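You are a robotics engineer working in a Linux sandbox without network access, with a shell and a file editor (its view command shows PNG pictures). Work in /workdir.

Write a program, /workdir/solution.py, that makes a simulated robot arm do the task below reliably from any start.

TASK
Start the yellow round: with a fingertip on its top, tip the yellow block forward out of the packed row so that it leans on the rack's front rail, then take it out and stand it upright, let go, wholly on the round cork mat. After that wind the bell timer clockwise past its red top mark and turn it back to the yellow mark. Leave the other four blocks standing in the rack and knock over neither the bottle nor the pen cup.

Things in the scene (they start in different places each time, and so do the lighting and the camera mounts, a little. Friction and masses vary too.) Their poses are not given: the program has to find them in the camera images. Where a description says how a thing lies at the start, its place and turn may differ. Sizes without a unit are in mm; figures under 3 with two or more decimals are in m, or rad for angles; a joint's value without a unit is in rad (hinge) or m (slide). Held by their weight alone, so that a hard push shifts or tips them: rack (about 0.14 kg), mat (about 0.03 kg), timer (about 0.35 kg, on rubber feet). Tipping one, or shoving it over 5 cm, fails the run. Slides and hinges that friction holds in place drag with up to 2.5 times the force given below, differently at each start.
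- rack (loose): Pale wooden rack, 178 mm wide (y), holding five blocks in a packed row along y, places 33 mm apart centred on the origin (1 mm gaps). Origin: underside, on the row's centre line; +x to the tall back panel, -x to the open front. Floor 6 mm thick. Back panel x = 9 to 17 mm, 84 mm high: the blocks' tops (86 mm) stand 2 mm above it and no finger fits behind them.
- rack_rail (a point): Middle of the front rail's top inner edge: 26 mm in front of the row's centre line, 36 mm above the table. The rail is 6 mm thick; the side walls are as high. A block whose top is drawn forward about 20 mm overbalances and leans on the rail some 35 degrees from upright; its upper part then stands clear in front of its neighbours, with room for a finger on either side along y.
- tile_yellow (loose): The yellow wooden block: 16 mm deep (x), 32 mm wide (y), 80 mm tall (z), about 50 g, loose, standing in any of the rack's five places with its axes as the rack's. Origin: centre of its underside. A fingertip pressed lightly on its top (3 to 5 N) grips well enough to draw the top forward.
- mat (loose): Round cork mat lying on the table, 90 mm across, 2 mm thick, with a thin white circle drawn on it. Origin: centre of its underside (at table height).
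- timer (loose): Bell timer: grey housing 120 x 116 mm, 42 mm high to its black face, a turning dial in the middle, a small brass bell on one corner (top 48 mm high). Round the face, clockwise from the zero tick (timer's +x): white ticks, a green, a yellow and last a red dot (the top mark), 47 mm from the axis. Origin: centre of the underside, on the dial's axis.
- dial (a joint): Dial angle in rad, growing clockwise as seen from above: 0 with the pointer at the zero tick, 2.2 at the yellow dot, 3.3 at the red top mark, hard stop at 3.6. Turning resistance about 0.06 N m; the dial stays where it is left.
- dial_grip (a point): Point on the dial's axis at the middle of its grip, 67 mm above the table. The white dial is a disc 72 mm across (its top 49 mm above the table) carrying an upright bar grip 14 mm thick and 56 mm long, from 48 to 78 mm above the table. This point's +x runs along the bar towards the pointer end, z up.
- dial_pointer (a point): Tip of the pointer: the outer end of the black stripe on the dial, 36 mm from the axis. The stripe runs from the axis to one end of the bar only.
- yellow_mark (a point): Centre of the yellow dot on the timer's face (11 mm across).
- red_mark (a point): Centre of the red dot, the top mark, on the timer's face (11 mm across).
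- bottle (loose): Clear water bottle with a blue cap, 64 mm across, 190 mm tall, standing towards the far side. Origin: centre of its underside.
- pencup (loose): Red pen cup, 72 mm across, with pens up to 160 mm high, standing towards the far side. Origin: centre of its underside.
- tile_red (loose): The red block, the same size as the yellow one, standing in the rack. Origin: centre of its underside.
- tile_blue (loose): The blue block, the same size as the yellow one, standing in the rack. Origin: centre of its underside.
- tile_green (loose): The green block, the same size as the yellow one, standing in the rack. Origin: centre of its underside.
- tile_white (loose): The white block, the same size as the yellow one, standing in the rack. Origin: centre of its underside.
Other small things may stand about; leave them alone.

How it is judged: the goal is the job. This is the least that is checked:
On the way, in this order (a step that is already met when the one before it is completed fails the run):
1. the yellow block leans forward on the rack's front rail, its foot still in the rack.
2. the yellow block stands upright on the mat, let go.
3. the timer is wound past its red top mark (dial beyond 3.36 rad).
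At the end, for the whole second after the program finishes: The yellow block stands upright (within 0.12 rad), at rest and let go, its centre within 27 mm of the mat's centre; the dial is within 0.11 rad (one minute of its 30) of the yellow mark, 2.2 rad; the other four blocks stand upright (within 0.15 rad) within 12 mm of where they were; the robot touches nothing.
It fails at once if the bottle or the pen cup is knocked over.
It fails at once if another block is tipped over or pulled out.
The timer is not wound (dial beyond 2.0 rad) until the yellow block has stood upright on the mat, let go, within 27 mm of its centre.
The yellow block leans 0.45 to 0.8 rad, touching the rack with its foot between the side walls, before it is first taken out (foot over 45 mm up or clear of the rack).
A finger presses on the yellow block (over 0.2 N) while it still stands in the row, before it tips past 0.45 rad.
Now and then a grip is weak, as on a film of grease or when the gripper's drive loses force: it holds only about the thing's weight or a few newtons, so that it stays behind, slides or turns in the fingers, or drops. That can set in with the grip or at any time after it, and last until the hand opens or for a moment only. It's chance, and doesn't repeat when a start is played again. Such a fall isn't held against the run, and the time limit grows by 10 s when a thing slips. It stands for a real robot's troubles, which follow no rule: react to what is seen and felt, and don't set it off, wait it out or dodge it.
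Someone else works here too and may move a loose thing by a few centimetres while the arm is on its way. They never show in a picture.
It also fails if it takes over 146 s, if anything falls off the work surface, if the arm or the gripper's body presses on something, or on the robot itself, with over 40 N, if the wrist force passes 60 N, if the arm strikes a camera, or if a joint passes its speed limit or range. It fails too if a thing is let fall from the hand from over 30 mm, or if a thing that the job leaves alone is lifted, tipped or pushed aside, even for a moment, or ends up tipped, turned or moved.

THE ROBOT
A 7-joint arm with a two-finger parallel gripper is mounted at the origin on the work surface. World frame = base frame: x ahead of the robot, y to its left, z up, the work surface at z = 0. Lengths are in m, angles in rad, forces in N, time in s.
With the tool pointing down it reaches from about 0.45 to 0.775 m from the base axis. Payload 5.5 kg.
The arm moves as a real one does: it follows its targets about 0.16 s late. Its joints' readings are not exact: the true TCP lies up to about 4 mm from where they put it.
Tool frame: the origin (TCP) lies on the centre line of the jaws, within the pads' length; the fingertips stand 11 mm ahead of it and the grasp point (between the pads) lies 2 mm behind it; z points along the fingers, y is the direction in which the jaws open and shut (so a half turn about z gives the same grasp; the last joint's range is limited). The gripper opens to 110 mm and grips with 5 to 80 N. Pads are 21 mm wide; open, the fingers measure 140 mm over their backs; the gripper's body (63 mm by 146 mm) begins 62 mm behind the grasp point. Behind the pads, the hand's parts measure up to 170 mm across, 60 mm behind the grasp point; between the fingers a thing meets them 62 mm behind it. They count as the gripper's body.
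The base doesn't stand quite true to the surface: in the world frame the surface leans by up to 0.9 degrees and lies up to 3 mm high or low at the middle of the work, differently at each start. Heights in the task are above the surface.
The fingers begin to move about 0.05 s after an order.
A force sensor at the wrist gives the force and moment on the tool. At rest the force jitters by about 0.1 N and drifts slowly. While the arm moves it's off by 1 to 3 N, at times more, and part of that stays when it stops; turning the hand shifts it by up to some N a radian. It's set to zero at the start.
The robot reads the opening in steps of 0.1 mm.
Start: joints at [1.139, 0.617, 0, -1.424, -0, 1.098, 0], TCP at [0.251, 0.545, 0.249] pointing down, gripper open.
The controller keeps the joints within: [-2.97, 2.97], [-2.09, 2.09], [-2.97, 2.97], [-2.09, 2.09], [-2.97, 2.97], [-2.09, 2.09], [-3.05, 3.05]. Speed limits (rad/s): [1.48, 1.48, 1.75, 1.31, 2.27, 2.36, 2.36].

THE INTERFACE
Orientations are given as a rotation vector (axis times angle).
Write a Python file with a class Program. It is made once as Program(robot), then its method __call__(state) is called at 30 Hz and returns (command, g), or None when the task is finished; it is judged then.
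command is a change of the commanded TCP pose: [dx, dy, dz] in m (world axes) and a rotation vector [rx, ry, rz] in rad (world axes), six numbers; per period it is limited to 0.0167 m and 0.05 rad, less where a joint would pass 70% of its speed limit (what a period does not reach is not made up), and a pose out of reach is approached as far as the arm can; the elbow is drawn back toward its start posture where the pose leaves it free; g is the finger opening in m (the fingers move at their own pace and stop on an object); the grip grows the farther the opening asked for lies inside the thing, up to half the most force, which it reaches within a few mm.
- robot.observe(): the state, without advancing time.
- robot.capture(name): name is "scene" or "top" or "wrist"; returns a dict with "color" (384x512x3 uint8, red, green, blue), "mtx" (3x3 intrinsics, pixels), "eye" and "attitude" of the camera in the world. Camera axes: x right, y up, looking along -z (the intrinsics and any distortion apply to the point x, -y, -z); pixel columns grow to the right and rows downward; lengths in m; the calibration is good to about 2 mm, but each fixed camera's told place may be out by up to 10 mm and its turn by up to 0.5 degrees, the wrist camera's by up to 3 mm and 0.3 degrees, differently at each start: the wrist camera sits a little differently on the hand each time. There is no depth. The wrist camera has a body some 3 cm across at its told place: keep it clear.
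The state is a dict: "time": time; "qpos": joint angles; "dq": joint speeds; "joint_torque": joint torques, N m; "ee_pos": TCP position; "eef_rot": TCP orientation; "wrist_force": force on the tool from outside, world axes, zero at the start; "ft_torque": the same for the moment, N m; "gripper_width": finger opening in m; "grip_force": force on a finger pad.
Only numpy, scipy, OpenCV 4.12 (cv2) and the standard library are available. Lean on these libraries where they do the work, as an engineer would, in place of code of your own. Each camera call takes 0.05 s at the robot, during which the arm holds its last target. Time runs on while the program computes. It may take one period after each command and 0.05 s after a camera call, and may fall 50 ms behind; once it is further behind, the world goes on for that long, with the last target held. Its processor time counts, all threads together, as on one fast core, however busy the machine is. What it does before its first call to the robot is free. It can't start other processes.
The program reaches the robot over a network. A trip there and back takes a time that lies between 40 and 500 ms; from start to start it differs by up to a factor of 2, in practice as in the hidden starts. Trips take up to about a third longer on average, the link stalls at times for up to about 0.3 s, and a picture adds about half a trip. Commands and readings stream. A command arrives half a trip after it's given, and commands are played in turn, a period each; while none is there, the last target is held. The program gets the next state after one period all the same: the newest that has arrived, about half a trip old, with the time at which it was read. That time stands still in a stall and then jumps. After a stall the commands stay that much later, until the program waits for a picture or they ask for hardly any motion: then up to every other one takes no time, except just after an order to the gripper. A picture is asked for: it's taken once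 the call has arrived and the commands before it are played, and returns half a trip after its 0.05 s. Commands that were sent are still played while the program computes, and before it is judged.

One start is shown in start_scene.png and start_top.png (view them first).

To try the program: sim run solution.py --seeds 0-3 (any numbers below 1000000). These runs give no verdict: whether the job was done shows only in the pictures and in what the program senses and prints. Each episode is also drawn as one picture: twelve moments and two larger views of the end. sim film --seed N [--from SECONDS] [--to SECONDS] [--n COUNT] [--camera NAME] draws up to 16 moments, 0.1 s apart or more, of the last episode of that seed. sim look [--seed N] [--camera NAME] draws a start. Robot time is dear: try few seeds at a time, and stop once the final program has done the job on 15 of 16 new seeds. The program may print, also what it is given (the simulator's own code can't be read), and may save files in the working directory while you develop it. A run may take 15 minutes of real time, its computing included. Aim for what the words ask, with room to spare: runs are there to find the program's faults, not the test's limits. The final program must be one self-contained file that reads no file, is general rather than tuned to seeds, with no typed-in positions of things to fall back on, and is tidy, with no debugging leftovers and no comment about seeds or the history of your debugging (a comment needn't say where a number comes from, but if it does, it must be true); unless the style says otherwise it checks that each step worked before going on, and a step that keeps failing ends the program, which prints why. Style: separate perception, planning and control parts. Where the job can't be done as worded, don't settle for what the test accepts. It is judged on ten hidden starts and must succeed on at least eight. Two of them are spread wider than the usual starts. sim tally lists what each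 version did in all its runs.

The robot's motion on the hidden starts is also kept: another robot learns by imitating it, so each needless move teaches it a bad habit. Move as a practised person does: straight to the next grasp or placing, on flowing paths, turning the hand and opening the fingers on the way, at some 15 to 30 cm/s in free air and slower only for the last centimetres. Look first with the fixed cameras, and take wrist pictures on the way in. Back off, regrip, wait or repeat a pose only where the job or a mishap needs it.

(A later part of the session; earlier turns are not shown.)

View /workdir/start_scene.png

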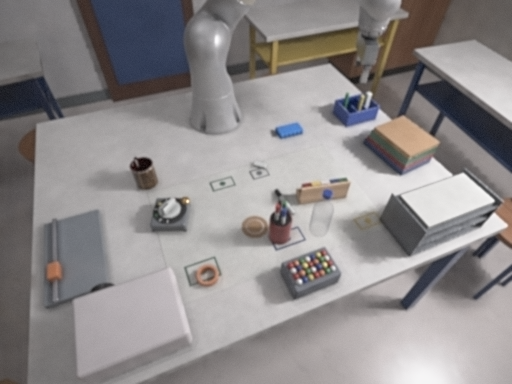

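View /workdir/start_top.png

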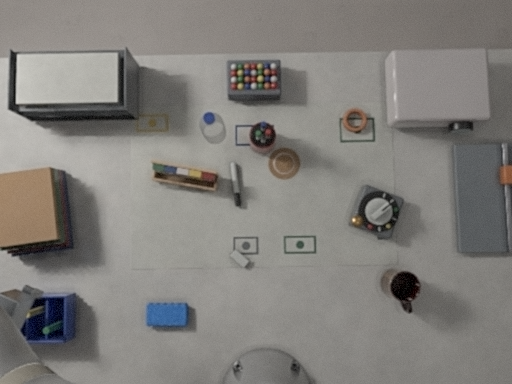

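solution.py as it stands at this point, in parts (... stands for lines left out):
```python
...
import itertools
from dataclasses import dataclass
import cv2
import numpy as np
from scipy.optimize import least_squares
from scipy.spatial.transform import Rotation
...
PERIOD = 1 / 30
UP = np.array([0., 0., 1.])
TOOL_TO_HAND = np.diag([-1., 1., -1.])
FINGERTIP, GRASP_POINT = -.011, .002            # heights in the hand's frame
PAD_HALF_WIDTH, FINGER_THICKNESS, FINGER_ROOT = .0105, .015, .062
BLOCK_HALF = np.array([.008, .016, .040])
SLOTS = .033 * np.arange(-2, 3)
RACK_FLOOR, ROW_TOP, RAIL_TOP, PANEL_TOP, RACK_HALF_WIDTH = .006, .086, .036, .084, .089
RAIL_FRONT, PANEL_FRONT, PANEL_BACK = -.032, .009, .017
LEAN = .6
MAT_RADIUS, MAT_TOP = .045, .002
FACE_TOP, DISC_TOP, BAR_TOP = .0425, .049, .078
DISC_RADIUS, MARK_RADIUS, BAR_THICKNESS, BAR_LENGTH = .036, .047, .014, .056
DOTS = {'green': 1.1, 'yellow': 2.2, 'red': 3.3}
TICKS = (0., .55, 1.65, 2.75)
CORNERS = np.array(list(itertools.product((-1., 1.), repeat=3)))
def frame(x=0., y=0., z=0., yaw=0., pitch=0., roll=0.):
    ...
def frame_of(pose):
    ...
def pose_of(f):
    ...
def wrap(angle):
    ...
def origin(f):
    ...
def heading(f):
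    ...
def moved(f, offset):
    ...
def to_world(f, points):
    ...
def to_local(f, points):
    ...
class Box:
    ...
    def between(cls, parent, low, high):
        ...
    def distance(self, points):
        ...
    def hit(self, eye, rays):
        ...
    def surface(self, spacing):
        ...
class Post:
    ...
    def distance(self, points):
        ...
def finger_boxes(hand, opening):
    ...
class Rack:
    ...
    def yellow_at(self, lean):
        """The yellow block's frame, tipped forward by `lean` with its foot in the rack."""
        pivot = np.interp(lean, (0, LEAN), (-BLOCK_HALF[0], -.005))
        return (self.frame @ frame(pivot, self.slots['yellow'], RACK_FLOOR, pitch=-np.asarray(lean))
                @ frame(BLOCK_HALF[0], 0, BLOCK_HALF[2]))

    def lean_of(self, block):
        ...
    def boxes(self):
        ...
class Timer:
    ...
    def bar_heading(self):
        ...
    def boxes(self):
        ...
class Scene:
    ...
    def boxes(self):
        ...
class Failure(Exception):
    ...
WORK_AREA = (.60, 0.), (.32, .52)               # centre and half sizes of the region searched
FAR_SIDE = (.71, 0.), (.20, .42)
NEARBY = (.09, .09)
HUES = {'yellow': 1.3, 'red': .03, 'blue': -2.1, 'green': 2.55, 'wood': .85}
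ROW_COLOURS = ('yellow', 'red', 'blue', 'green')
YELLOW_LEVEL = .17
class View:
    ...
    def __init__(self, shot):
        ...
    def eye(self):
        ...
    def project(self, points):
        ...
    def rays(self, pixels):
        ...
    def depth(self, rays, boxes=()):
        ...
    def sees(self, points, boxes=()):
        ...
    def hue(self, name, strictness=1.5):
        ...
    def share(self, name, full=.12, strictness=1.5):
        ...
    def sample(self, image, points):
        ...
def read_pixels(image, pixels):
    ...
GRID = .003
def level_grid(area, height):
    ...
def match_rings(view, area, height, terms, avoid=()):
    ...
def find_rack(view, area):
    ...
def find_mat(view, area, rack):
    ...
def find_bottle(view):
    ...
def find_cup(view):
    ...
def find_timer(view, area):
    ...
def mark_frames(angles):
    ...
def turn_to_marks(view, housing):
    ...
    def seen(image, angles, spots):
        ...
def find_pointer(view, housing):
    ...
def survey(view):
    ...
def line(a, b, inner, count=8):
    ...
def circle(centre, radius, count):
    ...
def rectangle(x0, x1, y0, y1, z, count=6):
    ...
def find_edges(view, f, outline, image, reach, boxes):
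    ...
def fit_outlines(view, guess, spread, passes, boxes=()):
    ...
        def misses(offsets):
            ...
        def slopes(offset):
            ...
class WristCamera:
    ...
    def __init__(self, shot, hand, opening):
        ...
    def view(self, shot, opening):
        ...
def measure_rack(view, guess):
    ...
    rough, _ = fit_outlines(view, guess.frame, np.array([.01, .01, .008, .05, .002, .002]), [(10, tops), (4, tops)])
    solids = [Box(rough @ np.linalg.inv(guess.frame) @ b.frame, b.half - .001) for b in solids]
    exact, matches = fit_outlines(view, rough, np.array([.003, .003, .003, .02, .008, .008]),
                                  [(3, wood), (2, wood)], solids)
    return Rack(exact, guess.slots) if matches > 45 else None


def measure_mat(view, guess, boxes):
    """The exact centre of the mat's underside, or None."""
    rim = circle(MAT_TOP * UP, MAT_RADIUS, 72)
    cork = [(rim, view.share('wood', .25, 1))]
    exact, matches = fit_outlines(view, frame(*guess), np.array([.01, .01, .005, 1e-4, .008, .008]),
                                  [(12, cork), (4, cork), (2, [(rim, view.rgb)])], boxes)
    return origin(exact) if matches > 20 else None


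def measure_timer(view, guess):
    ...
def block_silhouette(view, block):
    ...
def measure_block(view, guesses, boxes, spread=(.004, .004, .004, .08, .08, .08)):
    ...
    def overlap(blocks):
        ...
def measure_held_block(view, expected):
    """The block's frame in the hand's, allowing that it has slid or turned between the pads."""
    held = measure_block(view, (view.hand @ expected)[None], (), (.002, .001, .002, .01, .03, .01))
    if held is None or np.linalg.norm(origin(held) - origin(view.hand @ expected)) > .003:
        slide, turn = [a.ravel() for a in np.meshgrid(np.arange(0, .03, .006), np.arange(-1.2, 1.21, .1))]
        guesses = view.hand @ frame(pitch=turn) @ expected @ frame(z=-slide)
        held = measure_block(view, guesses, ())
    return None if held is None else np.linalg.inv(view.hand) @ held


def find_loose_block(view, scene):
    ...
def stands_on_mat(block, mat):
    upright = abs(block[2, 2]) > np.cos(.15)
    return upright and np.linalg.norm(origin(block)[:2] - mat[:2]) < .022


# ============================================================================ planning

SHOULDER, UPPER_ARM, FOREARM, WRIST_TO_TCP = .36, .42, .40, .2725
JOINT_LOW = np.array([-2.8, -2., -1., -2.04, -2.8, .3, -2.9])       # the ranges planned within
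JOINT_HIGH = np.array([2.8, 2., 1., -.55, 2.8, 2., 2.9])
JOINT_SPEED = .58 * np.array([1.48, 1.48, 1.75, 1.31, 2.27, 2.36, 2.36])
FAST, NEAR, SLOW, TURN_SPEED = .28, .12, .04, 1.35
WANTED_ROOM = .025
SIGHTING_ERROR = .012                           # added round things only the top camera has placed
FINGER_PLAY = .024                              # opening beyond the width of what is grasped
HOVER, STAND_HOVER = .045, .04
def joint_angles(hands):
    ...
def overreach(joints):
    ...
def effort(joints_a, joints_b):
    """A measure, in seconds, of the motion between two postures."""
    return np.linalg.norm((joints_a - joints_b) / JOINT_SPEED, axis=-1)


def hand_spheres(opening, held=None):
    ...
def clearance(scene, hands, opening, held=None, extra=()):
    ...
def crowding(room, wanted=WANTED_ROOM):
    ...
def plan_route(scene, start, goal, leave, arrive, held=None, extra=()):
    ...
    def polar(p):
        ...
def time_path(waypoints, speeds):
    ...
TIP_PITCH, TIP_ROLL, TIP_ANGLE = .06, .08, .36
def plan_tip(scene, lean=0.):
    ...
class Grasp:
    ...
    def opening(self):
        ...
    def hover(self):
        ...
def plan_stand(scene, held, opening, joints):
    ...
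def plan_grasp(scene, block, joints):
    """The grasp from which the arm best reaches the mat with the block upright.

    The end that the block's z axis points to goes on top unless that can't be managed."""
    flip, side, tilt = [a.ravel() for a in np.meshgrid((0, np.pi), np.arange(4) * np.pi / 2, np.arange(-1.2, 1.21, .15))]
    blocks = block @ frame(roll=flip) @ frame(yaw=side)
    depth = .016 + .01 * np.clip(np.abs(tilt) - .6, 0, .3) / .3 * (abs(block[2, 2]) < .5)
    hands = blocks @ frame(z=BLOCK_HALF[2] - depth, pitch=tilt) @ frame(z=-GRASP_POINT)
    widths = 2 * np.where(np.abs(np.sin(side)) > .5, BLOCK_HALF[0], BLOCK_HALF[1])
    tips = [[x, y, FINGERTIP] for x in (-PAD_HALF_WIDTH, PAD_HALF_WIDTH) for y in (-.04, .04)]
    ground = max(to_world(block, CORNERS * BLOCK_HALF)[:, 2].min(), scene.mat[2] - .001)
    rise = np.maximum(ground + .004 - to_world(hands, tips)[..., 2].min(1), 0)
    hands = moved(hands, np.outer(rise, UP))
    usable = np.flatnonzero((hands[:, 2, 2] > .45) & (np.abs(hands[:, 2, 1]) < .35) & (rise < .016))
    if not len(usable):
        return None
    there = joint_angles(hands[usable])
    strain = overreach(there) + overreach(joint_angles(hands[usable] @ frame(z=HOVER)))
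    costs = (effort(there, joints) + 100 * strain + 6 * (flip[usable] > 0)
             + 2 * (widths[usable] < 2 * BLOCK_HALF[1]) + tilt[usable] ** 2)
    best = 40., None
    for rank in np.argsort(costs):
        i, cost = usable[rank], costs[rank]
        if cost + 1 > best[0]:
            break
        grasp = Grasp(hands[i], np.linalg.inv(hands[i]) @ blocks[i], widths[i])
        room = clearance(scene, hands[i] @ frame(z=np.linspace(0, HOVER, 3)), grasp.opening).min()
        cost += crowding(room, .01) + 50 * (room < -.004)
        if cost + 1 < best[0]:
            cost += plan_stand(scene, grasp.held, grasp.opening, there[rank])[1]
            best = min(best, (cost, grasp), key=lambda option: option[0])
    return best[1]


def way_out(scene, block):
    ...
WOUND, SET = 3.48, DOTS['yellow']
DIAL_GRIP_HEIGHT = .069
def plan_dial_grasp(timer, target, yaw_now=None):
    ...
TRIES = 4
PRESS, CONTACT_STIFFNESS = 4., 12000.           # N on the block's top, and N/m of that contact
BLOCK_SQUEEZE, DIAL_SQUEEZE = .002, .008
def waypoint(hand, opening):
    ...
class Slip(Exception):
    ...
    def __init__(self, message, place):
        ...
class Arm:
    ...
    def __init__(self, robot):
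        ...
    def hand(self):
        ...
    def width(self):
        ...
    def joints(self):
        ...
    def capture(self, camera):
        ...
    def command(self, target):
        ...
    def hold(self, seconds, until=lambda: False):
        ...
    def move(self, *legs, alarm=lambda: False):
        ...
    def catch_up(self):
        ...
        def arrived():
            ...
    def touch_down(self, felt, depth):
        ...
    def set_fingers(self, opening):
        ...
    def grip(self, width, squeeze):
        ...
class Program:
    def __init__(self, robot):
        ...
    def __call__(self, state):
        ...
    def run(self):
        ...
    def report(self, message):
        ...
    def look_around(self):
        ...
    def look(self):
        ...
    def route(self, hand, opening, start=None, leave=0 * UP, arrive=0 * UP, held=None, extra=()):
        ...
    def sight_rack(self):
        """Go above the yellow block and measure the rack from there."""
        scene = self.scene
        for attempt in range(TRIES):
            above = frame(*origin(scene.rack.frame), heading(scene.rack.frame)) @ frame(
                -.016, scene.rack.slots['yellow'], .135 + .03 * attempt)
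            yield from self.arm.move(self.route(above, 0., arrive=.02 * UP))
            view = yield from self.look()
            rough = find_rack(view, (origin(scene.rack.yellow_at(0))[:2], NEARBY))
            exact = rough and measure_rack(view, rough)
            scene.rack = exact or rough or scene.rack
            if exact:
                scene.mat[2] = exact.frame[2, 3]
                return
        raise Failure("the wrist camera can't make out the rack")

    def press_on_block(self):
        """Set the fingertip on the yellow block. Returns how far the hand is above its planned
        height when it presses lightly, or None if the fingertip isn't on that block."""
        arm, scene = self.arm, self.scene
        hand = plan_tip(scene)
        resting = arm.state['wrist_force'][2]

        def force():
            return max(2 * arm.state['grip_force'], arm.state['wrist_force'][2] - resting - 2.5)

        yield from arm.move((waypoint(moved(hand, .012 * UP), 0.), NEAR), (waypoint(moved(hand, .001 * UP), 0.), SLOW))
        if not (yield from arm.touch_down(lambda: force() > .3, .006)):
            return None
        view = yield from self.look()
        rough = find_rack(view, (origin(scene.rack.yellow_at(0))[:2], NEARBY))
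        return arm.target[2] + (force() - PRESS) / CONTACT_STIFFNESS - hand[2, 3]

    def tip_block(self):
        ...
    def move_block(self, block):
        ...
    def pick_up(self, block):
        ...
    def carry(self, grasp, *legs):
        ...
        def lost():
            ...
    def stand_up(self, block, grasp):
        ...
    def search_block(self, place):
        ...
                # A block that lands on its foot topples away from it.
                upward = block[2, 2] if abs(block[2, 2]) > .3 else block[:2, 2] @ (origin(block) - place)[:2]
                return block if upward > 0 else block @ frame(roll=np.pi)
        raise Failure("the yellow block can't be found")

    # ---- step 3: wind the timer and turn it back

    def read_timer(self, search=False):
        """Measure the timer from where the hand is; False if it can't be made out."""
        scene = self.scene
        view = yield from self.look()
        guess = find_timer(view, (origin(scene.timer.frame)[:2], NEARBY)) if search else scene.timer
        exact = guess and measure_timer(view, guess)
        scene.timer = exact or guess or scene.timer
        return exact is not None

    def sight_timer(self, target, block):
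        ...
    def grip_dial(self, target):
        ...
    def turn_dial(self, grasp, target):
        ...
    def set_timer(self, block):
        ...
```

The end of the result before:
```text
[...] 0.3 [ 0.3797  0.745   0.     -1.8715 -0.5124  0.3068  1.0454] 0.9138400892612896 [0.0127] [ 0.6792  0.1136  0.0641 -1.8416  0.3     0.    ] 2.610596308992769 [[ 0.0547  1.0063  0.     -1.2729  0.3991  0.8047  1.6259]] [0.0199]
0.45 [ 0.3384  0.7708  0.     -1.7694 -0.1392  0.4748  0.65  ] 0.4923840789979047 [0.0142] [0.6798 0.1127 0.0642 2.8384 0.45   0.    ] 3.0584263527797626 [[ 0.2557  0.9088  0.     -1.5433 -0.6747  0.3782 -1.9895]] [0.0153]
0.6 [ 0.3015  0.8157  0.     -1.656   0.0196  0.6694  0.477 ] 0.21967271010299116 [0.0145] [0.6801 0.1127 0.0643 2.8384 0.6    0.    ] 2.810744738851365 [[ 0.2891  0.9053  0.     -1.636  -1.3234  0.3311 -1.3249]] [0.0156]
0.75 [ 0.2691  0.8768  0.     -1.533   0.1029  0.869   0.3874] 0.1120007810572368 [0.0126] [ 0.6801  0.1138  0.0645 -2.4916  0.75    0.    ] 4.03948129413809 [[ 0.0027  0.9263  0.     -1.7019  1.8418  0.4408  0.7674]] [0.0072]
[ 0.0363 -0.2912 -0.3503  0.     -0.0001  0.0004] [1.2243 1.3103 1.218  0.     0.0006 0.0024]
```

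```bash
cd /workdir; python3 - <<'E'
s=open('solution.py').read()
s=s.replace('''def measure_mat(''','''def row_in_place(view, rack):
    """Whether each coloured block's top is seen where the rack was measured."""
    hits = []
    for colour, y in rack.slots.items():
        points = to_world(rack.frame, [[.0045, y + dy, ROW_TOP] for dy in (-.012, -.006, .006, .012)])
        hits += list(view.sample(view.hue(colour, 1), points[None])[0][view.sees(points)] > .06)
    return len(hits) > 5 and np.mean(hits) > .75


def measure_mat(''')
s=s.replace("""        view = yield from self.look()
        rough = find_rack(view, (origin(scene.rack.yellow_at(0))[:2], NEARBY))
        return arm""","""        if not row_in_place((yield from self.look()), scene.rack):
            return None
        return arm""")
s=s.replace("JOINT_LOW = np.array([-2.8, -2., -1., -2.04, -2.8, .3, -2.9])  ","JOINT_LOW = np.array([-2.8, -2., -1., -2.04, -1.3, .35, -2.9]) ").replace("np.array([2.8, 2., 1., -.55, 2.8, 2., 2.9])","np.array([2.8, 2., 1., -.55, 1.3, 2., 2.9])")
s=s.replace("""    return np.linalg.norm((joints_a - joints_b) / JOINT_SPEED, axis=-1)""","""    change = joints_a - joints_b
    return np.linalg.norm(change / JOINT_SPEED, axis=-1) + .3 * np.abs(change[..., 4:]).sum(-1)""")
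s=s.replace('"""A measure, in seconds, of the motion between two postures."""','"""The cost, in seconds, of moving between two postures; twisting the wrist counts extra."""')
open('solution.py','w').write(s)
E
cat > dev/wrap.txt <<'E'

import pickle as _p, os as _o, time as _t, traceback as _tb
_P=Program
class _R:
    def __init__(s,r): s.r=r; s.pics=[]; s.prog=None
    def observe(s): return s.r.observe()
    def capture(s,n):
        c=s.r.capture(n); st=s.r.observe(); s.pics.append((n,c,st,len(s.prog.log))); return c
class Program(_P):
    def __init__(s,r):
        s.rec=_R(r); s.rec.prog=s; s.log=[]; s.notes=[]; super().__init__(s.rec)
    def __call__(s,st):
        try: c=super().__call__(st)
        except Exception: print(_tb.format_exc()); c=None
        s.log.append((st,s.arm.target.copy()))
        if c is None:
            i=0
            while _o.path.exists(f'/workdir/data/run_{i}.pkl'): i+=1
            _p.dump((s.log,s.rec.pics),open(f'/workdir/data/run_{i}.pkl','wb')); print('saved run',i,'delay',round(s.arm.delay,2))
        return c
    def press_on_block(s):
        r=s.scene.rack; n=len(s.log)
        h=yield from super().press_on_block()
        print('  rack',pose_of(r.frame).round(4),'slot',r.slots['yellow'],'height',h and round(h*1e3,2),'grip',round(s.arm.state['grip_force'],1))
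        return h
    def stand_up(s,b,g):
        m=s.scene.mat.copy();h0=g.held.copy()
        print('  grasp',pose_of(g.hand).round(3),'force',round(s.arm.state['grip_force'],1),round(s.arm.width,4))
        b=yield from super().stand_up(b,g)
        print('  mat',m.round(4),s.scene.mat.round(4),'held change',pose_of(np.linalg.inv(h0)@g.held).round(4),'place',s.arm.target.round(4),'block',pose_of(b).round(4))
        return b
    def read_timer(s,search=False):
        t=s.scene.timer
        ok=yield from super().read_timer(search)
        print('  timer',ok,pose_of(t.frame)[:4].round(4),round(t.dial,3),'->',pose_of(s.scene.timer.frame)[:4].round(4),round(s.scene.timer.dial,3),'w',round(s.arm.width,4),'q7',s.arm.state['qpos'][6].round(2))
        return ok
E
cat > dev/go.sh <<'E'
cd /workdir; cat solution.py dev/wrap.txt $2 > dev/rec.py; sim run dev/rec.py --seeds $1
E
cat > dev/show.py <<'E'
import pickle,sys,cv2,numpy as np
log,pics=pickle.load(open(f'/workdir/data/run_{sys.argv[1]}.pkl','rb'))
ims=[]
for i,p in enumerate(pics):
    im=p[1]['color'][...,::-1].copy();cv2.putText(im,f"{i} t={p[2]['time']:.1f}",(5,20),0,.6,(0,255,255),2);ims.append(im)
ims=ims[2:]
while len(ims)%4: ims.append(ims[0]*0)
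cv2.imwrite('/workdir/pics/m0.png',cv2.resize(np.vstack([np.hstack(ims[i:i+4]) for i in range(0,len(ims),4)]),None,fx=.85,fy=.85,interpolation=cv2.INTER_AREA))
np.set_printoptions(linewidth=220,suppress=True,precision=4)
if len(sys.argv)>2:
    a,b,k=map(float,sys.argv[2:5])
    for i,(st,t) in enumerate(log):
        if a<=st['time']<=b and i%k==0: print(i,round(st['time'],2),t,st['ee_pos'],st['wrist_force'].round(1),round(st['gripper_width'],4),round(st['grip_force'],1))
E
sh dev/go.sh 0; python3 dev/show.py 0 3.5 16 4
```

View /workdir/pics/m0.png

```text
seed 0: ran (32.05 s, 0.1 s of it while the program computed)
  peaks (forces smoothed over 0.04 s; joint_speed as a share of its limit): {'wrist_N': 10.03, 'joint_speed': 0.52}
  printed:
      rack [ 5.558e-01  1.294e-01 -3.000e-04 -1.910e-01  4.600e-03  6.300e-03] slot 0.033 height 0.95 grip 4.3
      7.9 s  the yellow block leans 0.68 rad on the rail
      grasp [ 0.527  0.168  0.059 -0.186 -0.076  0.008] force 19.6 0.0319
      mat [ 6.79e-01  1.13e-01 -3.00e-04] [ 0.6693  0.112  -0.0007] held change [-0.0018  0.0004 -0.0006  0.0067  0.0243  0.0005] place [ 6.6940e-01  1.1240e-01  6.2800e-02  2.7015e+00  5.7570e-01 -4.0000e-04
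      5.6000e-02] block [ 0.6685  0.1129  0.0413  2.7097  0.0205 -0.0054]
     17.6 s  the yellow block stands 1 mm from the mat's centre
      timer True [ 0.448  -0.211   0.     -0.0416] 0.66 -> [ 0.442  -0.2123 -0.0009 -0.0423] 0.59 w 0.08 q7 -1.53
      timer True [ 0.442  -0.2123 -0.0009 -0.0423] 3.48 -> [ 0.4418 -0.2128 -0.001  -0.0552] 3.422 w 0.0557 q7 0.95
     24.7 s  the timer is wound to 3.42 rad
      timer True [ 0.4418 -0.2128 -0.001  -0.0552] 2.2 -> [ 0.4419 -0.2125 -0.0011 -0.0448] 2.263 w 0.08 q7 0.12
     26.8 s  the dial is at 2.26 rad
      timer True [ 0.4419 -0.2125 -0.0011 -0.0448] 2.2 -> [ 0.4422 -0.212  -0.0011 -0.0453] 2.194 w 0.08 q7 0.14
     29.4 s  the dial is at 2.19 rad
     30.1 s  done
    saved run 0 delay 0.56
seed 0 drawn, picture: /workdir/pics/film_4_0.png
1 run
68 3.73 [ 0.5581  0.1673  0.134  -0.1996  0.0024  0.0033  0.    ] [0.5582 0.1674 0.1351] [ 1.  -1.5 -0.1] 0.0004 0.0
72 3.86 [ 0.5566  0.1683  0.1249 -0.1963  0.0248  0.0331  0.    ] [0.5583 0.1672 0.135 ] [ 1.3 -1.4 -0. ] 0.0004 0.0
76 4.0 [ 0.5546  0.1697  0.112  -0.1919  0.0534  0.0712  0.    ] [0.5583 0.1672 0.135 ] [ 1.1 -1.3 -0.2] 0.0004 0.0
80 4.13 [ 0.5541  0.17    0.105  -0.191   0.06    0.08    0.    ] [0.5583 0.1673 0.1346] [ 1.4 -1.8  0.6] 0.0004 0.0
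84 4.25 [ 0.5541  0.17    0.1007 -0.191   0.06    0.08    0.    ] [0.5577 0.1678 0.131 ] [ 1.4 -1.3  1.4] 0.0004 0.0
88 4.4 [ 0.5541  0.17    0.0997 -0.191   0.06    0.08    0.    ] [0.5557 0.1689 0.1195] [ 0.9 -1.4 -0. ] 0.0004 0.0
92 4.53 [ 0.5541  0.17    0.0996 -0.191   0.06    0.08    0.    ] [0.5546 0.1694 0.1105] [ 1.5 -1.3 -0.6] 0.0004 0.0
96 4.67 [ 0.5541  0.17    0.0994 -0.191   0.06    0.08    0.    ] [0.5542 0.1698 0.1039] [ 1.3 -1.9 -0.7] 0.0004 0.0
100 4.79 [ 0.5541  0.17    0.0993 -0.191   0.06    0.08    0.    ] [0.5541 0.1699 0.1009] [ 1.3 -1.6 -0.5] 0.0004 0.0
104 4.92 [ 0.5541  0.17    0.0992 -0.191   0.06    0.08    0.    ] [0.5541 0.1699 0.0999] [ 1.3 -1.5 -0.1] 0.0004 0.1
108 5.56 [ 0.5537  0.1701  0.0994 -0.191   0.06    0.08    0.    ] [0.5543 0.17   0.0995] [ 0.5 -2.1  8.9] 0.0004 4.4
112 5.7 [ 0.551   0.1706  0.0998 -0.191   0.06    0.08    0.    ] [0.5543 0.17   0.0995] [ 0.3 -2.3  9. ] 0.0004 4.5
116 5.83 [ 0.5471  0.1713  0.1    -0.191   0.06    0.08    0.    ] [0.5543 0.17   0.0995] [ 0.4 -2.5  9. ] 0.0004 4.5
120 5.96 [ 0.5432  0.1721  0.0999 -0.191   0.06    0.08    0.    ] [0.5542 0.17   0.0995] [ 0.8 -1.9  7.4] 0.0004 3.8
124 6.1 [ 0.5393  0.1728  0.0997 -0.191   0.06    0.08    0.    ] [0.5528 0.1702 0.0997] [ 1.8 -1.4  3.5] 0.0004 1.7
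128 6.22 [ 0.5354  0.1736  0.0993 -0.191   0.06    0.08    0.    ] [0.55   0.1708 0.0999] [ 1.4 -1.9  1.4] 0.0004 0.8
132 6.36 [ 0.5315  0.1744  0.0986 -0.191   0.06    0.08    0.    ] [0.5463 0.1715 0.1   ] [ 1.5 -1.5  0.8] 0.0004 0.5
136 6.5 [ 0.5277  0.1751  0.0981 -0.191   0.06    0.08    0.    ] [0.5421 0.1723 0.0999] [ 1.1 -1.4  0.6] 0.0004 0.4
140 6.62 [ 0.5243  0.1757  0.1    -0.191   0.06    0.08    0.    ] [0.5385 0.173  0.0996] [ 1.1 -1.4  0.6] 0.0004 0.3
144 6.76 [ 0.5213  0.1763  0.1041 -0.191   0.06    0.08    0.    ] [0.5346 0.1738 0.0991] [ 1.3 -1.5  0.6] 0.0004 0.2
148 6.9 [ 0.5184  0.1768  0.1084 -0.191   0.0595  0.0793  0.0006] [0.5305 0.1745 0.0985] [ 1.1 -1.5  0.5] 0.0004 0.1
152 7.03 [ 0.5193  0.1749  0.1099 -0.191   0.0469  0.0625  0.0133] [0.527  0.1752 0.0987] [ 1.3 -1.5 -0.4] 0.0004 0.0
156 7.17 [ 0.5253  0.1701  0.1077 -0.191   0.0188  0.0252  0.0416] [0.5235 0.1759 0.1015] [ 1.4 -1.1  0.2] 0.0004 0.0
160 7.3 [ 0.5284  0.1677  0.1065 -0.191   0.0052  0.0072  0.0553] [0.5205 0.1765 0.1054] [ 1.3 -1.4 -0.2] 0.0007 0.0
164 7.94 [ 0.5284  0.1676  0.1061 -0.1909  0.0031  0.0063  0.056 ] [0.5283 0.1678 0.1065] [ 1.4 -1.2  0.1] 0.056 0.0
168 8.07 [ 0.527   0.168   0.0996 -0.1889 -0.0267  0.0069  0.056 ] [0.5285 0.1676 0.1064] [ 1.5 -1.2 -0.1] 0.056 0.0
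172 8.19 [ 0.5255  0.1684  0.0848 -0.1861 -0.0694  0.0077  0.056 ] [0.5285 0.1676 0.1064] [ 1.4 -1.3  0.3] 0.056 0.0
176 8.33 [ 0.5262  0.1684  0.0693 -0.1857 -0.0765  0.0078  0.056 ] [0.5285 0.1676 0.1063] [ 1.6 -1.7  0.4] 0.056 0.0
180 8.47 [ 0.5269  0.1684  0.0603 -0.1857 -0.0765  0.0078  0.056 ] [0.528  0.1677 0.1029] [ 1.7 -1.7  1.6] 0.056 0.0
184 8.61 [ 0.527   0.1684  0.0593 -0.1857 -0.0765  0.0078  0.056 ] [0.5264 0.1682 0.0927] [ 1.  -2.   0.1] 0.056 0.0
188 8.74 [ 0.527   0.1684  0.0593 -0.1857 -0.0765  0.0078  0.0473] [0.526  0.1685 0.0795] [ 1.4 -1.4  0.5] 0.056 0.0
192 8.88 [ 0.527   0.1684  0.0593 -0.1857 -0.0765  0.0078  0.03  ] [0.5264 0.1684 0.0672] [ 1.1 -1.6 -1.2] 0.056 0.0
196 9.0 [ 0.527   0.1684  0.0593 -0.1857 -0.0765  0.0078  0.03  ] [0.5267 0.1684 0.0614] [ 1.3 -1.7 -0.2] 0.056 0.0
200 9.14 [ 0.527   0.1684  0.0593 -0.1857 -0.0765  0.0078  0.03  ] [0.5269 0.1684 0.0597] [ 1.3 -1.3  0.3] 0.0496 0.0
204 9.28 [ 0.527   0.1684  0.0593 -0.1857 -0.0765  0.0078  0.03  ] [0.5269 0.1684 0.0594] [ 1.3 -1.4  0.4] 0.0336 0.0
208 9.41 [ 0.526   0.1685  0.0614 -0.1857 -0.0765  0.0078  0.03  ] [0.527  0.1684 0.0594] [ 1.1 -1.4  0.8] 0.0318 40.0
212 9.53 [ 0.5212  0.1694  0.0721 -0.1857 -0.0765  0.0078  0.03  ] [0.527  0.1684 0.0593] [ 1.2 -1.5  0.7] 0.0318 40.0
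216 9.68 [ 0.5147  0.1706  0.0866 -0.1857 -0.0765  0.0078  0.03  ] [0.527  0.1684 0.0593] [ 1.  -1.5  0.8] 0.0318 40.0
220 9.81 [ 0.5081  0.1717  0.1012 -0.1856 -0.0765  0.0078  0.03  ] [0.5268 0.1684 0.0597] [ 1.5 -1.7 -0.6] 0.0318 40.0
224 9.93 [ 0.4995  0.1716  0.1193 -0.1705 -0.0729  0.0078  0.03  ] [0.525  0.1686 0.0634] [ 1.5 -1.4 -1.4] 0.0318 40.0
228 10.07 [ 0.4907  0.1681  0.1422 -0.08   -0.0518  0.0075  0.03  ] [0.5201 0.1696 0.0745] [ 1.5 -1.  -0.7] 0.0318 40.0
232 10.21 [ 0.4902  0.1643  0.1571  0.066  -0.0176  0.0071  0.03  ] [0.514  0.1707 0.0882] [ 0.9 -1.1 -0.6] 0.0318 40.0
236 10.33 [0.4944 0.161  0.1662 0.2305 0.0208 0.0067 0.03  ] [0.5075 0.1717 0.1023] [ 1.9 -1.2 -1.3] 0.0318 40.0
240 10.47 [0.5011 0.1578 0.1724 0.4044 0.0615 0.0062 0.03  ] [0.4983 0.1708 0.1227] [ 1.2 -1.  -0.2] 0.0318 40.0
244 10.59 [0.5092 0.1548 0.1766 0.5797 0.1024 0.0057 0.03  ] [0.4925 0.1682 0.1403] [ 0.4 -1.2  0.9] 0.0318 40.0
248 10.72 [0.5183 0.1517 0.1793 0.755  0.1434 0.0053 0.03  ] [0.4915 0.1647 0.155 ] [ 1.  -1.7  0.5] 0.0318 40.0
252 10.87 [0.5282 0.1486 0.1807 0.9303 0.1844 0.0048 0.03  ] [0.4954 0.1612 0.1653] [ 0.2 -1.5 -0.2] 0.0318 40.0
256 11.01 [0.5386 0.1455 0.181  1.1055 0.2253 0.0043 0.03  ] [0.5023 0.1578 0.172 ] [ 0.8 -1.  -0.2] 0.0318 40.0
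260 11.14 [0.5497 0.1422 0.1804 1.2808 0.2663 0.0039 0.03  ] [0.5103 0.1547 0.1763] [-0.1 -0.5 -0.1] 0.0318 40.0
264 11.28 [0.5613 0.1388 0.1789 1.4561 0.3073 0.0034 0.03  ] [0.5194 0.1516 0.1789] [-0.  -0.1  0. ] 0.0318 40.0
268 11.4 [0.5735 0.1352 0.1764 1.6313 0.3482 0.0029 0.03  ] [0.5286 0.1486 0.1802] [ 0.4 -0.5 -0.7] 0.0318 40.0
272 11.53 [0.5863 0.1315 0.1728 1.8066 0.3892 0.0024 0.03  ] [0.539  0.1453 0.1806] [-0.1 -0.4 -0.7] 0.0318 40.0
276 11.68 [0.5997 0.1277 0.1681 1.9819 0.4302 0.002  0.03  ] [0.5508 0.1416 0.1799] [-0.3 -0.6 -0.1] 0.0318 40.0
280 11.81 [0.6141 0.1237 0.1618 2.1571 0.4711 0.0015 0.03  ] [0.5625 0.1382 0.1782] [-0.9 -0.2 -0.3] 0.0318 40.0
284 11.93 [0.6296 0.1196 0.1533 2.3324 0.5121 0.001  0.03  ] [0.5739 0.1347 0.1757] [ 0.2 -0.6 -0.6] 0.0318 40.0
288 12.07 [0.6474 0.1156 0.1406 2.507  0.5529 0.0005 0.03  ] [0.5869 0.1309 0.1721] [-0.8 -0.1 -0.9] 0.0318 40.0
292 12.2 [0.6676 0.1129 0.1204 2.6531 0.5871 0.0001 0.03  ] [0.6006 0.127  0.1673] [-1.2 -0.7  0.1] 0.0318 40.0
296 12.34 [0.679  0.1125 0.1056 2.7057 0.5994 0.     0.03  ] [0.6163 0.1226 0.1604] [-1.5  0.2 -0.5] 0.0318 40.0
300 12.47 [0.68   0.1125 0.1041 2.7084 0.6    0.     0.03  ] [0.6327 0.1183 0.1513] [-2.8  0.   0.2] 0.0318 40.0
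304 13.14 [ 0.6792  0.1125  0.1019  2.7079  0.5981 -0.      0.03  ] [0.6799 0.1125 0.1042] [-1.4 -1.5 -1. ] 0.0318 40.0
308 13.26 [ 0.675   0.1125  0.0909  2.7052  0.5886 -0.0002  0.03  ] [0.68   0.1125 0.1041] [-1.5 -1.4 -1.1] 0.0318 40.0
312 13.41 [ 0.6706  0.1124  0.0781  2.7023  0.5783 -0.0003  0.03  ] [0.68   0.1125 0.104 ] [-1.6 -1.6 -1.1] 0.0318 40.0
316 13.53 [ 0.6694  0.1124  0.0708  2.7015  0.5757 -0.0004  0.03  ] [0.6798 0.1125 0.1035] [-1.5 -1.1 -0.6] 0.0318 40.0
320 13.67 [ 0.6694  0.1124  0.0665  2.7015  0.5757 -0.0004  0.03  ] [0.6779 0.1125 0.0983] [-1.1 -1.3 -0.2] 0.0318 40.0
324 13.81 [ 0.6694  0.1124  0.0652  2.7015  0.5757 -0.0004  0.03  ] [0.6735 0.1125 0.0865] [-2.3 -1.6 -1.1] 0.0318 40.0
328 13.94 [ 0.6694  0.1124  0.0651  2.7015  0.5757 -0.0004  0.03  ] [0.6706 0.1124 0.0765] [-2.4 -1.4 -1.5] 0.0318 40.0
332 14.07 [ 0.6694  0.1124  0.065   2.7015  0.5757 -0.0004  0.03  ] [0.6696 0.1124 0.0703] [-1.6 -1.  -1.2] 0.0318 40.0
336 14.19 [ 0.6694  0.1124  0.0649  2.7015  0.5757 -0.0004  0.03  ] [0.6694 0.1124 0.0668] [-1.6 -1.5 -1.4] 0.0318 40.0
340 14.34 [ 0.6694  0.1124  0.0648  2.7015  0.5757 -0.0004  0.03  ] [0.6694 0.1124 0.0654] [-1.8 -1.4 -1.1] 0.0318 40.0
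344 14.47 [ 0.6694  0.1124  0.0647  2.7015  0.5757 -0.0004  0.03  ] [0.6694 0.1124 0.0651] [-1.6 -1.4 -1. ] 0.0318 40.0
348 14.6 [ 0.6694  0.1124  0.0645  2.7015  0.5757 -0.0004  0.03  ] [0.6694 0.1124 0.065 ] [-1.5 -1.2 -0.9] 0.0318 40.0
352 14.74 [ 0.6694  0.1124  0.0644  2.7015  0.5757 -0.0004  0.03  ] [0.6694 0.1124 0.0648] [-1.6 -1.4 -1.3] 0.0318 40.0
356 14.86 [ 0.6694  0.1124  0.0643  2.7015  0.5757 -0.0004  0.03  ] [0.6694 0.1124 0.0647] [-1.7 -1.5 -1. ] 0.0318 40.0
360 15.01 [ 0.6694  0.1124  0.0642  2.7015  0.5757 -0.0004  0.03  ] [0.6694 0.1124 0.0646] [-1.8 -1.4 -1. ] 0.0318 40.0
364 15.14 [ 0.6694  0.1124  0.0641  2.7015  0.5757 -0.0004  0.03  ] [0.6694 0.1124 0.0645] [-1.7 -1.3 -1.2] 0.0318 40.0
368 15.27 [ 0.6694  0.1124  0.064   2.7015  0.5757 -0.0004  0.03  ] [0.6694 0.1124 0.0644] [-1.6 -1.5 -1. ] 0.0318 40.0
372 15.41 [ 0.6694  0.1124  0.0638  2.7015  0.5757 -0.0004  0.03  ] [0.6694 0.1124 0.0642] [-1.6 -1.6 -0.9] 0.0318 40.0
376 15.54 [ 0.6694  0.1124  0.0637  2.7015  0.5757 -0.0004  0.03  ] [0.6694 0.1124 0.0641] [-1.7 -1.5 -1. ] 0.0318 40.0
380 15.68 [ 0.6694  0.1124  0.0636  2.7015  0.5757 -0.0004  0.03  ] [0.6694 0.1124 0.064 ] [-1.4 -1.5 -0.9] 0.0318 40.0
384 15.81 [ 0.6694  0.1124  0.0635  2.7015  0.5757 -0.0004  0.03  ] [0.6694 0.1124 0.0639] [-1.6 -1.7 -1. ] 0.0318 40.0
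388 15.93 [ 0.6694  0.1124  0.0634  2.7015  0.5757 -0.0004  0.03  ] [0.6694 0.1124 0.0638] [-1.4 -1.3 -0.9] 0.0318 40.0
```

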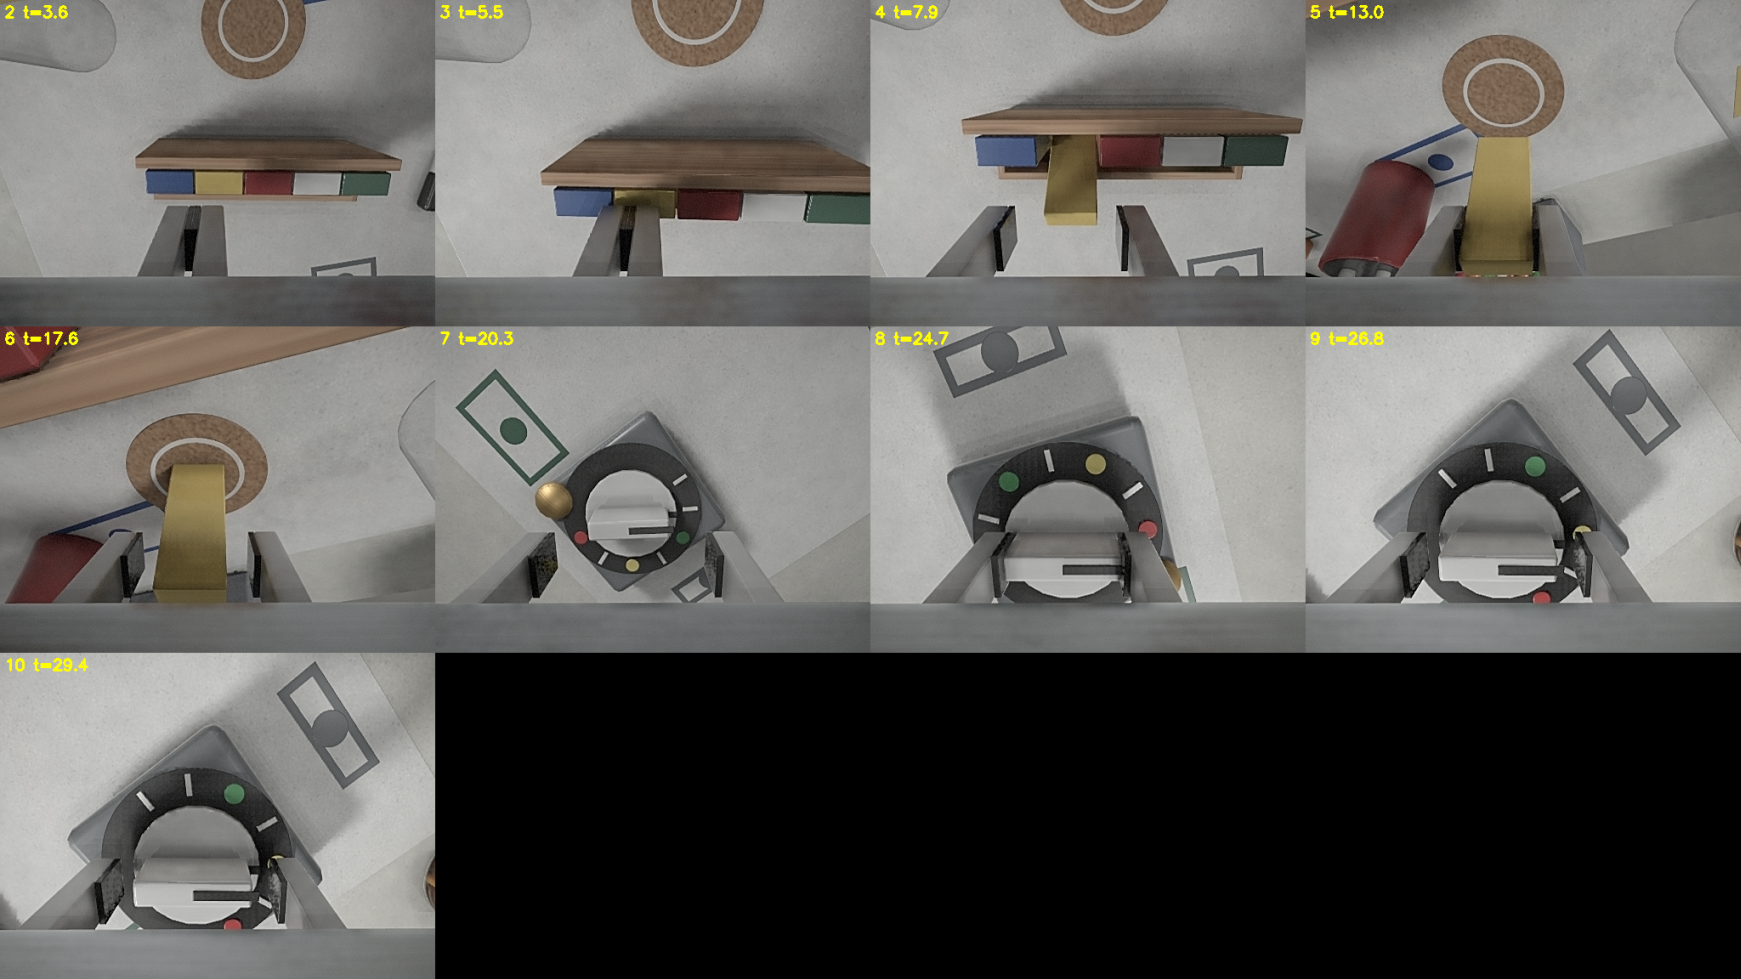

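```bash
cd /workdir; python3 - <<'E'
s=open('solution.py').read()
s=s.replace("LEAN = .6\n","LEAN = .64\n").replace("(-BLOCK_HALF[0], -.005))","(-BLOCK_HALF[0], -.004))")
s=s.replace("np.arange(-1.2, 1.21, .15))]","np.arange(-1.2, 1.21, .1))]")
s=s.replace('''    def read_timer(self, search=False):
        """Measure the timer from where the hand is; False if it can't be made out."""
        scene = self.scene
''','''    def read_timer(self, search=False):
        """Measure the timer from where the hand is; False if it can't be made out."""
        arm, scene = self.arm, self.scene
''').replace('''        scene.timer = exact or guess or scene.timer
''','''        if exact and arm.state['grip_force'] > 5:
            exact.dial += wrap(heading(view.hand) - arm.target[3])      # the hand was still turning
        scene.timer = exact or guess or scene.timer
''')
s=s.replace("""(waypoint(moved(hand, .001 * UP), 0.), SLOW))""","""(waypoint(moved(hand, .002 * UP), 0.), SLOW))""")
open('solution.py','w').write(s)
w=open('dev/wrap.txt').read()
w=w.replace("_P=Program","_P=Program\nnp.set_printoptions(linewidth=220,suppress=True,precision=4)")
open('dev/wrap.txt','w').write(w)
import pickle,numpy as np
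np.set_printoptions(linewidth=220,suppress=True,precision=4)
log,pics=pickle.load(open('data/run_0.pkl','rb'))
a=np.mean([np.r_[l[0]['wrist_force'],l[0]['ft_torque']] for l in log[97:104]],0);b=np.mean([np.r_[l[0]['wrist_force'],l[0]['ft_torque']] for l in log[107:117]],0);print(b-a)
for l in log[200:210]+log[400:430]:print(l[0]['time'],l[1][2],l[0]['ee_pos'][2],l[0]['wrist_force'],l[1][6],l[0]['gripper_width'],l[0]['grip_force'])
E
sh dev/go.sh 1-4
```

```text
[-0.8644 -0.7857  9.2533 -0.1418  0.1993  0.0039]
9.1417 0.05933274344845048 0.059730009620965696 [ 1.3306 -1.3479  0.2676] 0.03 0.04958 0.0
9.175 0.05933274344845048 0.05959787122087145 [ 1.2421 -1.5433  0.2849] 0.03 0.045694 0.0
9.2 0.05933274344845048 0.059536301975826336 [ 1.2917 -1.557   0.1195] 0.03 0.04288 0.0
9.2417 0.05933274344845048 0.05945109735678004 [ 1.2067 -1.5017  0.2213] 0.03 0.037386 0.0
9.275 0.05933274344845048 0.059414455756509145 [ 1.2902 -1.3694  0.4235] 0.03 0.033634000000000004 0.0
9.3083 0.0593852105017239 0.05938722096329306 [ 1.245  -1.5609  0.3576] 0.03 0.031892000000000004 19.60499793291092
9.3417 0.05963088784939116 0.059367890577713904 [ 1.275  -1.3781  0.5073] 0.03 0.031758 39.99493718147278
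9.3667 0.060254109935808195 0.05936823397998455 [ 1.3483 -1.5265  0.5046] 0.03 0.031758 39.9949049949646
9.4083 0.06142427752492836 0.05935838670154083 [ 1.0792 -1.3646  0.7609] 0.03 0.031758 39.994869232177734
9.4417 0.06324207415467585 0.05934998609261495 [ 1.0103 -1.4188  1.0082] 0.03 0.031758 39.994858503341675
16.3417 0.06300671270741642 0.06342044138703298 [-1.5796 -1.4781 -1.1299] 0.03 0.031758 39.994863867759705
16.375 0.06297718631081786 0.06339143869229424 [-1.7962 -1.5442 -1.1705] 0.03 0.031758 39.994847774505615
16.4 0.0629476599142193 0.0633685255478617 [-1.7852 -1.4948 -1.1077] 0.03 0.031758 39.9949049949646
16.4 0.06291813351762074 0.0633685255478617 [-1.7852 -1.4948 -1.1077] 0.03 0.031758 39.9949049949646
16.4 0.06288860712102218 0.0633685255478617 [-1.7852 -1.4948 -1.1077] 0.03 0.031758 39.9949049949646
16.5083 0.06285908072442362 0.06328460902012009 [-1.7684 -1.4331 -0.3492] 0.03 0.031758 39.99475836753845
16.5417 0.06282955432782505 0.06327028075925359 [-1.8755 -1.6468  0.0639] 0.03 0.031758 39.99474585056305
16.5583 0.0628000279312265 0.06326170526843199 [-1.9534 -1.6422  0.2936] 0.03 0.031758 39.994760155677795
16.6083 0.06277050153462793 0.06324486554299756 [-1.9682 -1.5535  0.8273] 0.03 0.031758 39.99471187591553
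16.6417 0.06277050153462793 0.06322999398549665 [-2.2267 -1.5713  1.5745] 0.034333333333333334 0.031758 39.994683265686035
16.6667 0.06277050153462793 0.0632176544921948 [-2.2254 -1.6693  1.7296] 0.03866666666666667 0.031758 39.99474585056305
16.7 0.06277050153462793 0.06320645769504374 [-2.3696 -1.707   1.948 ] 0.043 0.031758 39.994710087776184
16.7417 0.06277050153462793 0.06319408227930895 [-2.5314 -1.7908  2.5303] 0.04733333333333334 0.031758 39.99469578266144
16.7667 0.06277050153462793 0.06318930995340287 [-2.7161 -1.8617  2.7393] 0.051666666666666666 0.031758 39.99469041824341
16.8083 0.06277050153462793 0.06317293196827764 [-3.0029 -1.5599  3.3181] 0.056 0.031758 39.994776248931885
16.8333 0.06277050153462793 0.06316882791140703 [-2.9692 -1.7091  3.6317] 0.056 0.031758 39.99474227428436
16.8583 0.06277050153462793 0.06315998437507346 [-2.9828 -1.866   4.131 ] 0.056 0.031758 39.99464929103851
16.9083 0.06277050153462793 0.06314083493442893 [-3.1273 -1.8905  4.9952] 0.056 0.031758 39.99476730823517
16.9333 0.06277050153462793 0.06313312025157589 [-3.2529 -1.9356  5.3757] 0.056 0.031758 39.99470293521881
16.9667 0.06277050153462793 0.06313045861082266 [-3.65   -2.0274  5.78  ] 0.056 0.031758 39.99472260475159
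16.9917 0.06277050153462793 0.0631182614719982 [-3.7307 -2.0527  6.4135] 0.056 0.031758 39.99479949474335
17.0417 0.06281892168017102 0.06309701745500294 [-4.1676 -2.1643  7.3087] 0.056000000000000015 0.031758 39.99489605426788
17.6167 0.0630456493537969 0.0627655543131009 [-1.617  -1.4185 -0.7519] 0.056000000000000015 0.056012 0.0
17.65 0.063620800848826 0.06276231501510228 [-1.6701 -1.5008 -0.8303] 0.056000000000000015 0.056012 0.0
17.6833 0.06470071064821441 0.06276554091564333 [-1.8088 -1.3094 -0.6785] 0.056000000000000015 0.056012 0.0
17.725 0.06637829633082211 0.06276265153038581 [-1.7749 -1.2911 -0.8607] 0.056000000000000015 0.056012 0.0
17.7583 0.06865355789664909 0.06276668732941132 [-1.6994 -1.3835 -0.5958] 0.056000000000000015 0.056012 0.0
17.7833 0.07143357776683538 0.06276415017276568 [-1.6306 -1.4512 -0.6641] 0.056000000000000015 0.056012 0.0
17.8167 0.07456202145842489 0.06275802917863586 [-1.7753 -1.4747 -0.6371] 0.056000000000000015 0.056012 0.0
17.8583 0.07788811635508469 0.06277204092767673 [-1.5507 -1.2906 -0.8835] 0.05600049582244053 0.056012 0.0
seed 1: ran (47.42 s, 0.26 s of it while the program computed)
  peaks (forces smoothed over 0.04 s; joint_speed as a share of its limit): {'wrist_N': 2.52, 'joint_speed': 0.3}
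  printed:
      rack [ 0.5169  0.1339  0.0019  0.1983  0.0174 -0.0535] slot -0.033 height None grip 0.0
     13.1 s  the fingertip didn't come down on the yellow block
      rack [ 0.5177  0.1336  0.0032  0.1994  0.0177 -0.0387] slot -0.033 height None grip 0.0
     23.8 s  the fingertip didn't come down on the yellow block
      rack [ 0.5178  0.1334  0.0035  0.2005  0.0181 -0.0407] slot -0.033 height None grip 0.0
     34.5 s  the fingertip didn't come down on the yellow block
      rack [ 0.5178  0.1337  0.0032  0.2022  0.0174 -0.0477] slot -0.033 height None grip 0.0
     45.2 s  the fingertip didn't come down on the yellow block
     45.7 s  stopped: the yellow block won't tip
    saved run 3 delay 0.64
seed 2: ran (30.32 s, 0.38 s of it while the program computed)
  peaks (forces smoothed over 0.04 s; joint_speed as a share of its limit): {'wrist_N': 6.84, 'joint_speed': 0.52}; upsets: ['mat was moved 19 mm at 3.3 s']
  printed:
      rack [ 0.4695  0.1275 -0.0035 -0.1588  0.0034  0.0118] slot -0.033 height 1.4 grip 3.1
      8.2 s  the yellow block leans 0.65 rad on the rail
      grasp [ 0.428  0.101  0.055 -0.142  0.056 -0.01 ] force 5.4 0.0322
     12.3 s  the yellow block is no longer in the hand
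     16.6 s  the yellow block has shifted
     18.5 s  the yellow block stands 11 mm from the mat's centre
      timer True [ 0.388  -0.397   0.      0.1784] 0.7 -> [ 0.3786 -0.3979 -0.0076  0.1819] 0.699 w 0.0381 q7 -0.38
      timer True [ 0.3786 -0.3979 -0.0076  0.1819] 3.48 -> [ 0.3782 -0.3978 -0.0072  0.1718] 3.459 w 0.0138 q7 2.07
     25.7 s  the timer is wound to 3.46 rad
      timer True [ 0.3782 -0.3978 -0.0072  0.1718] 2.2 -> [ 0.3786 -0.3976 -0.0068  0.1784] 2.239 w 0.0379 q7 1.17
     27.8 s  the dial is at 2.24 rad
     28.7 s  done
    saved run 1 delay 0.55
seed 3: ran (38.25 s, 0.28 s of it while the program computed)
  peaks (forces smoothed over 0.04 s; joint_speed as a share of its limit): {'wrist_N': 9.98, 'joint_speed': 0.53}; upsets: ['mat was moved 25 mm at 3.4 s']
  printed:
      rack [ 0.5949  0.2158 -0.0045  0.0369 -0.0091  0.0002] slot -0.066 height 0.17 grip 2.5
     11.3 s  the yellow block leans 0.66 rad on the rail
      grasp [ 0.56   0.148  0.054  0.032 -0.066  0.003] force 40.0 0.0318
     16.0 s  the yellow block has turned in the fingers
      mat [ 0.568   0.044  -0.0045] [ 0.5511  0.0736 -0.0053] held change [-0.001  -0.0003  0.0016  0.0188  0.1309  0.0036] place [ 0.5517  0.0708  0.0542  1.9092  0.4691 -0.0013  0.056 ] block [ 0.5508  0.0722  0.0366  1.9019  0.0131 -0.0076]
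     25.8 s  the yellow block stands 1 mm from the mat's centre
      timer True [ 0.583  -0.226   0.     -0.0816] 0.5 -> [ 0.5807 -0.2158 -0.0053 -0.083 ] 0.523 w 0.08 q7 -1.45
      timer True [ 0.5807 -0.2158 -0.0053 -0.083 ] 3.48 -> [ 0.5804 -0.2155 -0.0045 -0.1057] 3.451 w 0.0557 q7 1.3
     33.3 s  the timer is wound to 3.45 rad
      timer True [ 0.5804 -0.2155 -0.0045 -0.1057] 2.2 -> [ 0.5809 -0.2153 -0.0055 -0.0836] 2.247 w 0.08 q7 0.34
     35.6 s  the dial is at 2.25 rad
     36.5 s  done
    saved run 2 delay 0.71
seed 4: ran (43.34 s, 0.33 s of it while the program computed)
  peaks (forces smoothed over 0.04 s; joint_speed as a share of its limit): {'wrist_N': 25.31, 'joint_speed': 0.53}
  printed:
      rack [ 0.5857  0.2226 -0.0035 -0.1666  0.0141  0.0015] slot -0.066 height 3.23 grip 12.3
      8.1 s  the yellow block didn't tip
      rack [ 0.586   0.2217 -0.0017 -0.1646  0.0123 -0.0017] slot -0.066 height 0.79 grip 2.4
     14.2 s  the yellow block leans 0.66 rad on the rail
      grasp [ 0.54   0.163  0.058 -0.157  0.05  -0.012] force 40.0 0.0318
     16.8 s  the yellow block slipped out of the fingers
      grasp [ 0.54   0.162  0.057 -0.164 -0.088 -0.001] force 40.0 0.0318
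      mat [ 0.598  -0.025  -0.0017] [ 0.6045 -0.0265 -0.0011] held change [-0.0014  0.0002  0.0009  0.009   0.0288 -0.0173] place [ 0.6051 -0.0269  0.0618  1.5407  0.5713  0.0208  0.056 ] block [ 0.6049 -0.0264  0.0409  1.5557  0.0265  0.0188]
     26.7 s  the yellow block stands 0 mm from the mat's centre
      timer True [ 0.478  -0.295   0.      0.4784] 0.48 -> [ 0.4859 -0.2958  0.0017  0.4873] 0.484 w 0.0381 q7 -0.73
      timer True [ 0.4859 -0.2958  0.0017  0.4873] 3.48 -> [ 0.4855 -0.2961  0.003  -0.1846] 2.8 w 0.0138 q7 2.03
     33.8 s  the timer is wound to 2.80 rad
      timer True [ 0.4855 -0.2961  0.003  -0.1846] 2.8 -> [ 0.4854 -0.296   0.0031 -0.1851] 2.802 w 0.0379 q7 2.08
     34.6 s  the dial is at 2.80 rad
      timer True [ 0.4854 -0.296   0.0031 -0.1851] 3.48 -> [ 0.4851 -0.2955  0.0028 -0.1905] 3.479 w 0.0557 q7 1.44
     38.8 s  the timer is wound to 3.48 rad
      timer True [ 0.4851 -0.2955  0.0028 -0.1905] 2.2 -> [ 0.4852 -0.2954  0.002  -0.1943] 2.203 w 0.08 q7 0.39
     40.8 s  the dial is at 2.20 rad
     41.8 s  done
    saved run 4 delay 0.54
seed 1 drawn, picture: /workdir/pics/film_8_1.png
seed 2 drawn, picture: /workdir/pics/film_8_2.png
seed 3 drawn, picture: /workdir/pics/film_8_3.png
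seed 4 drawn, picture: /workdir/pics/film_8_4.png
4 run
```

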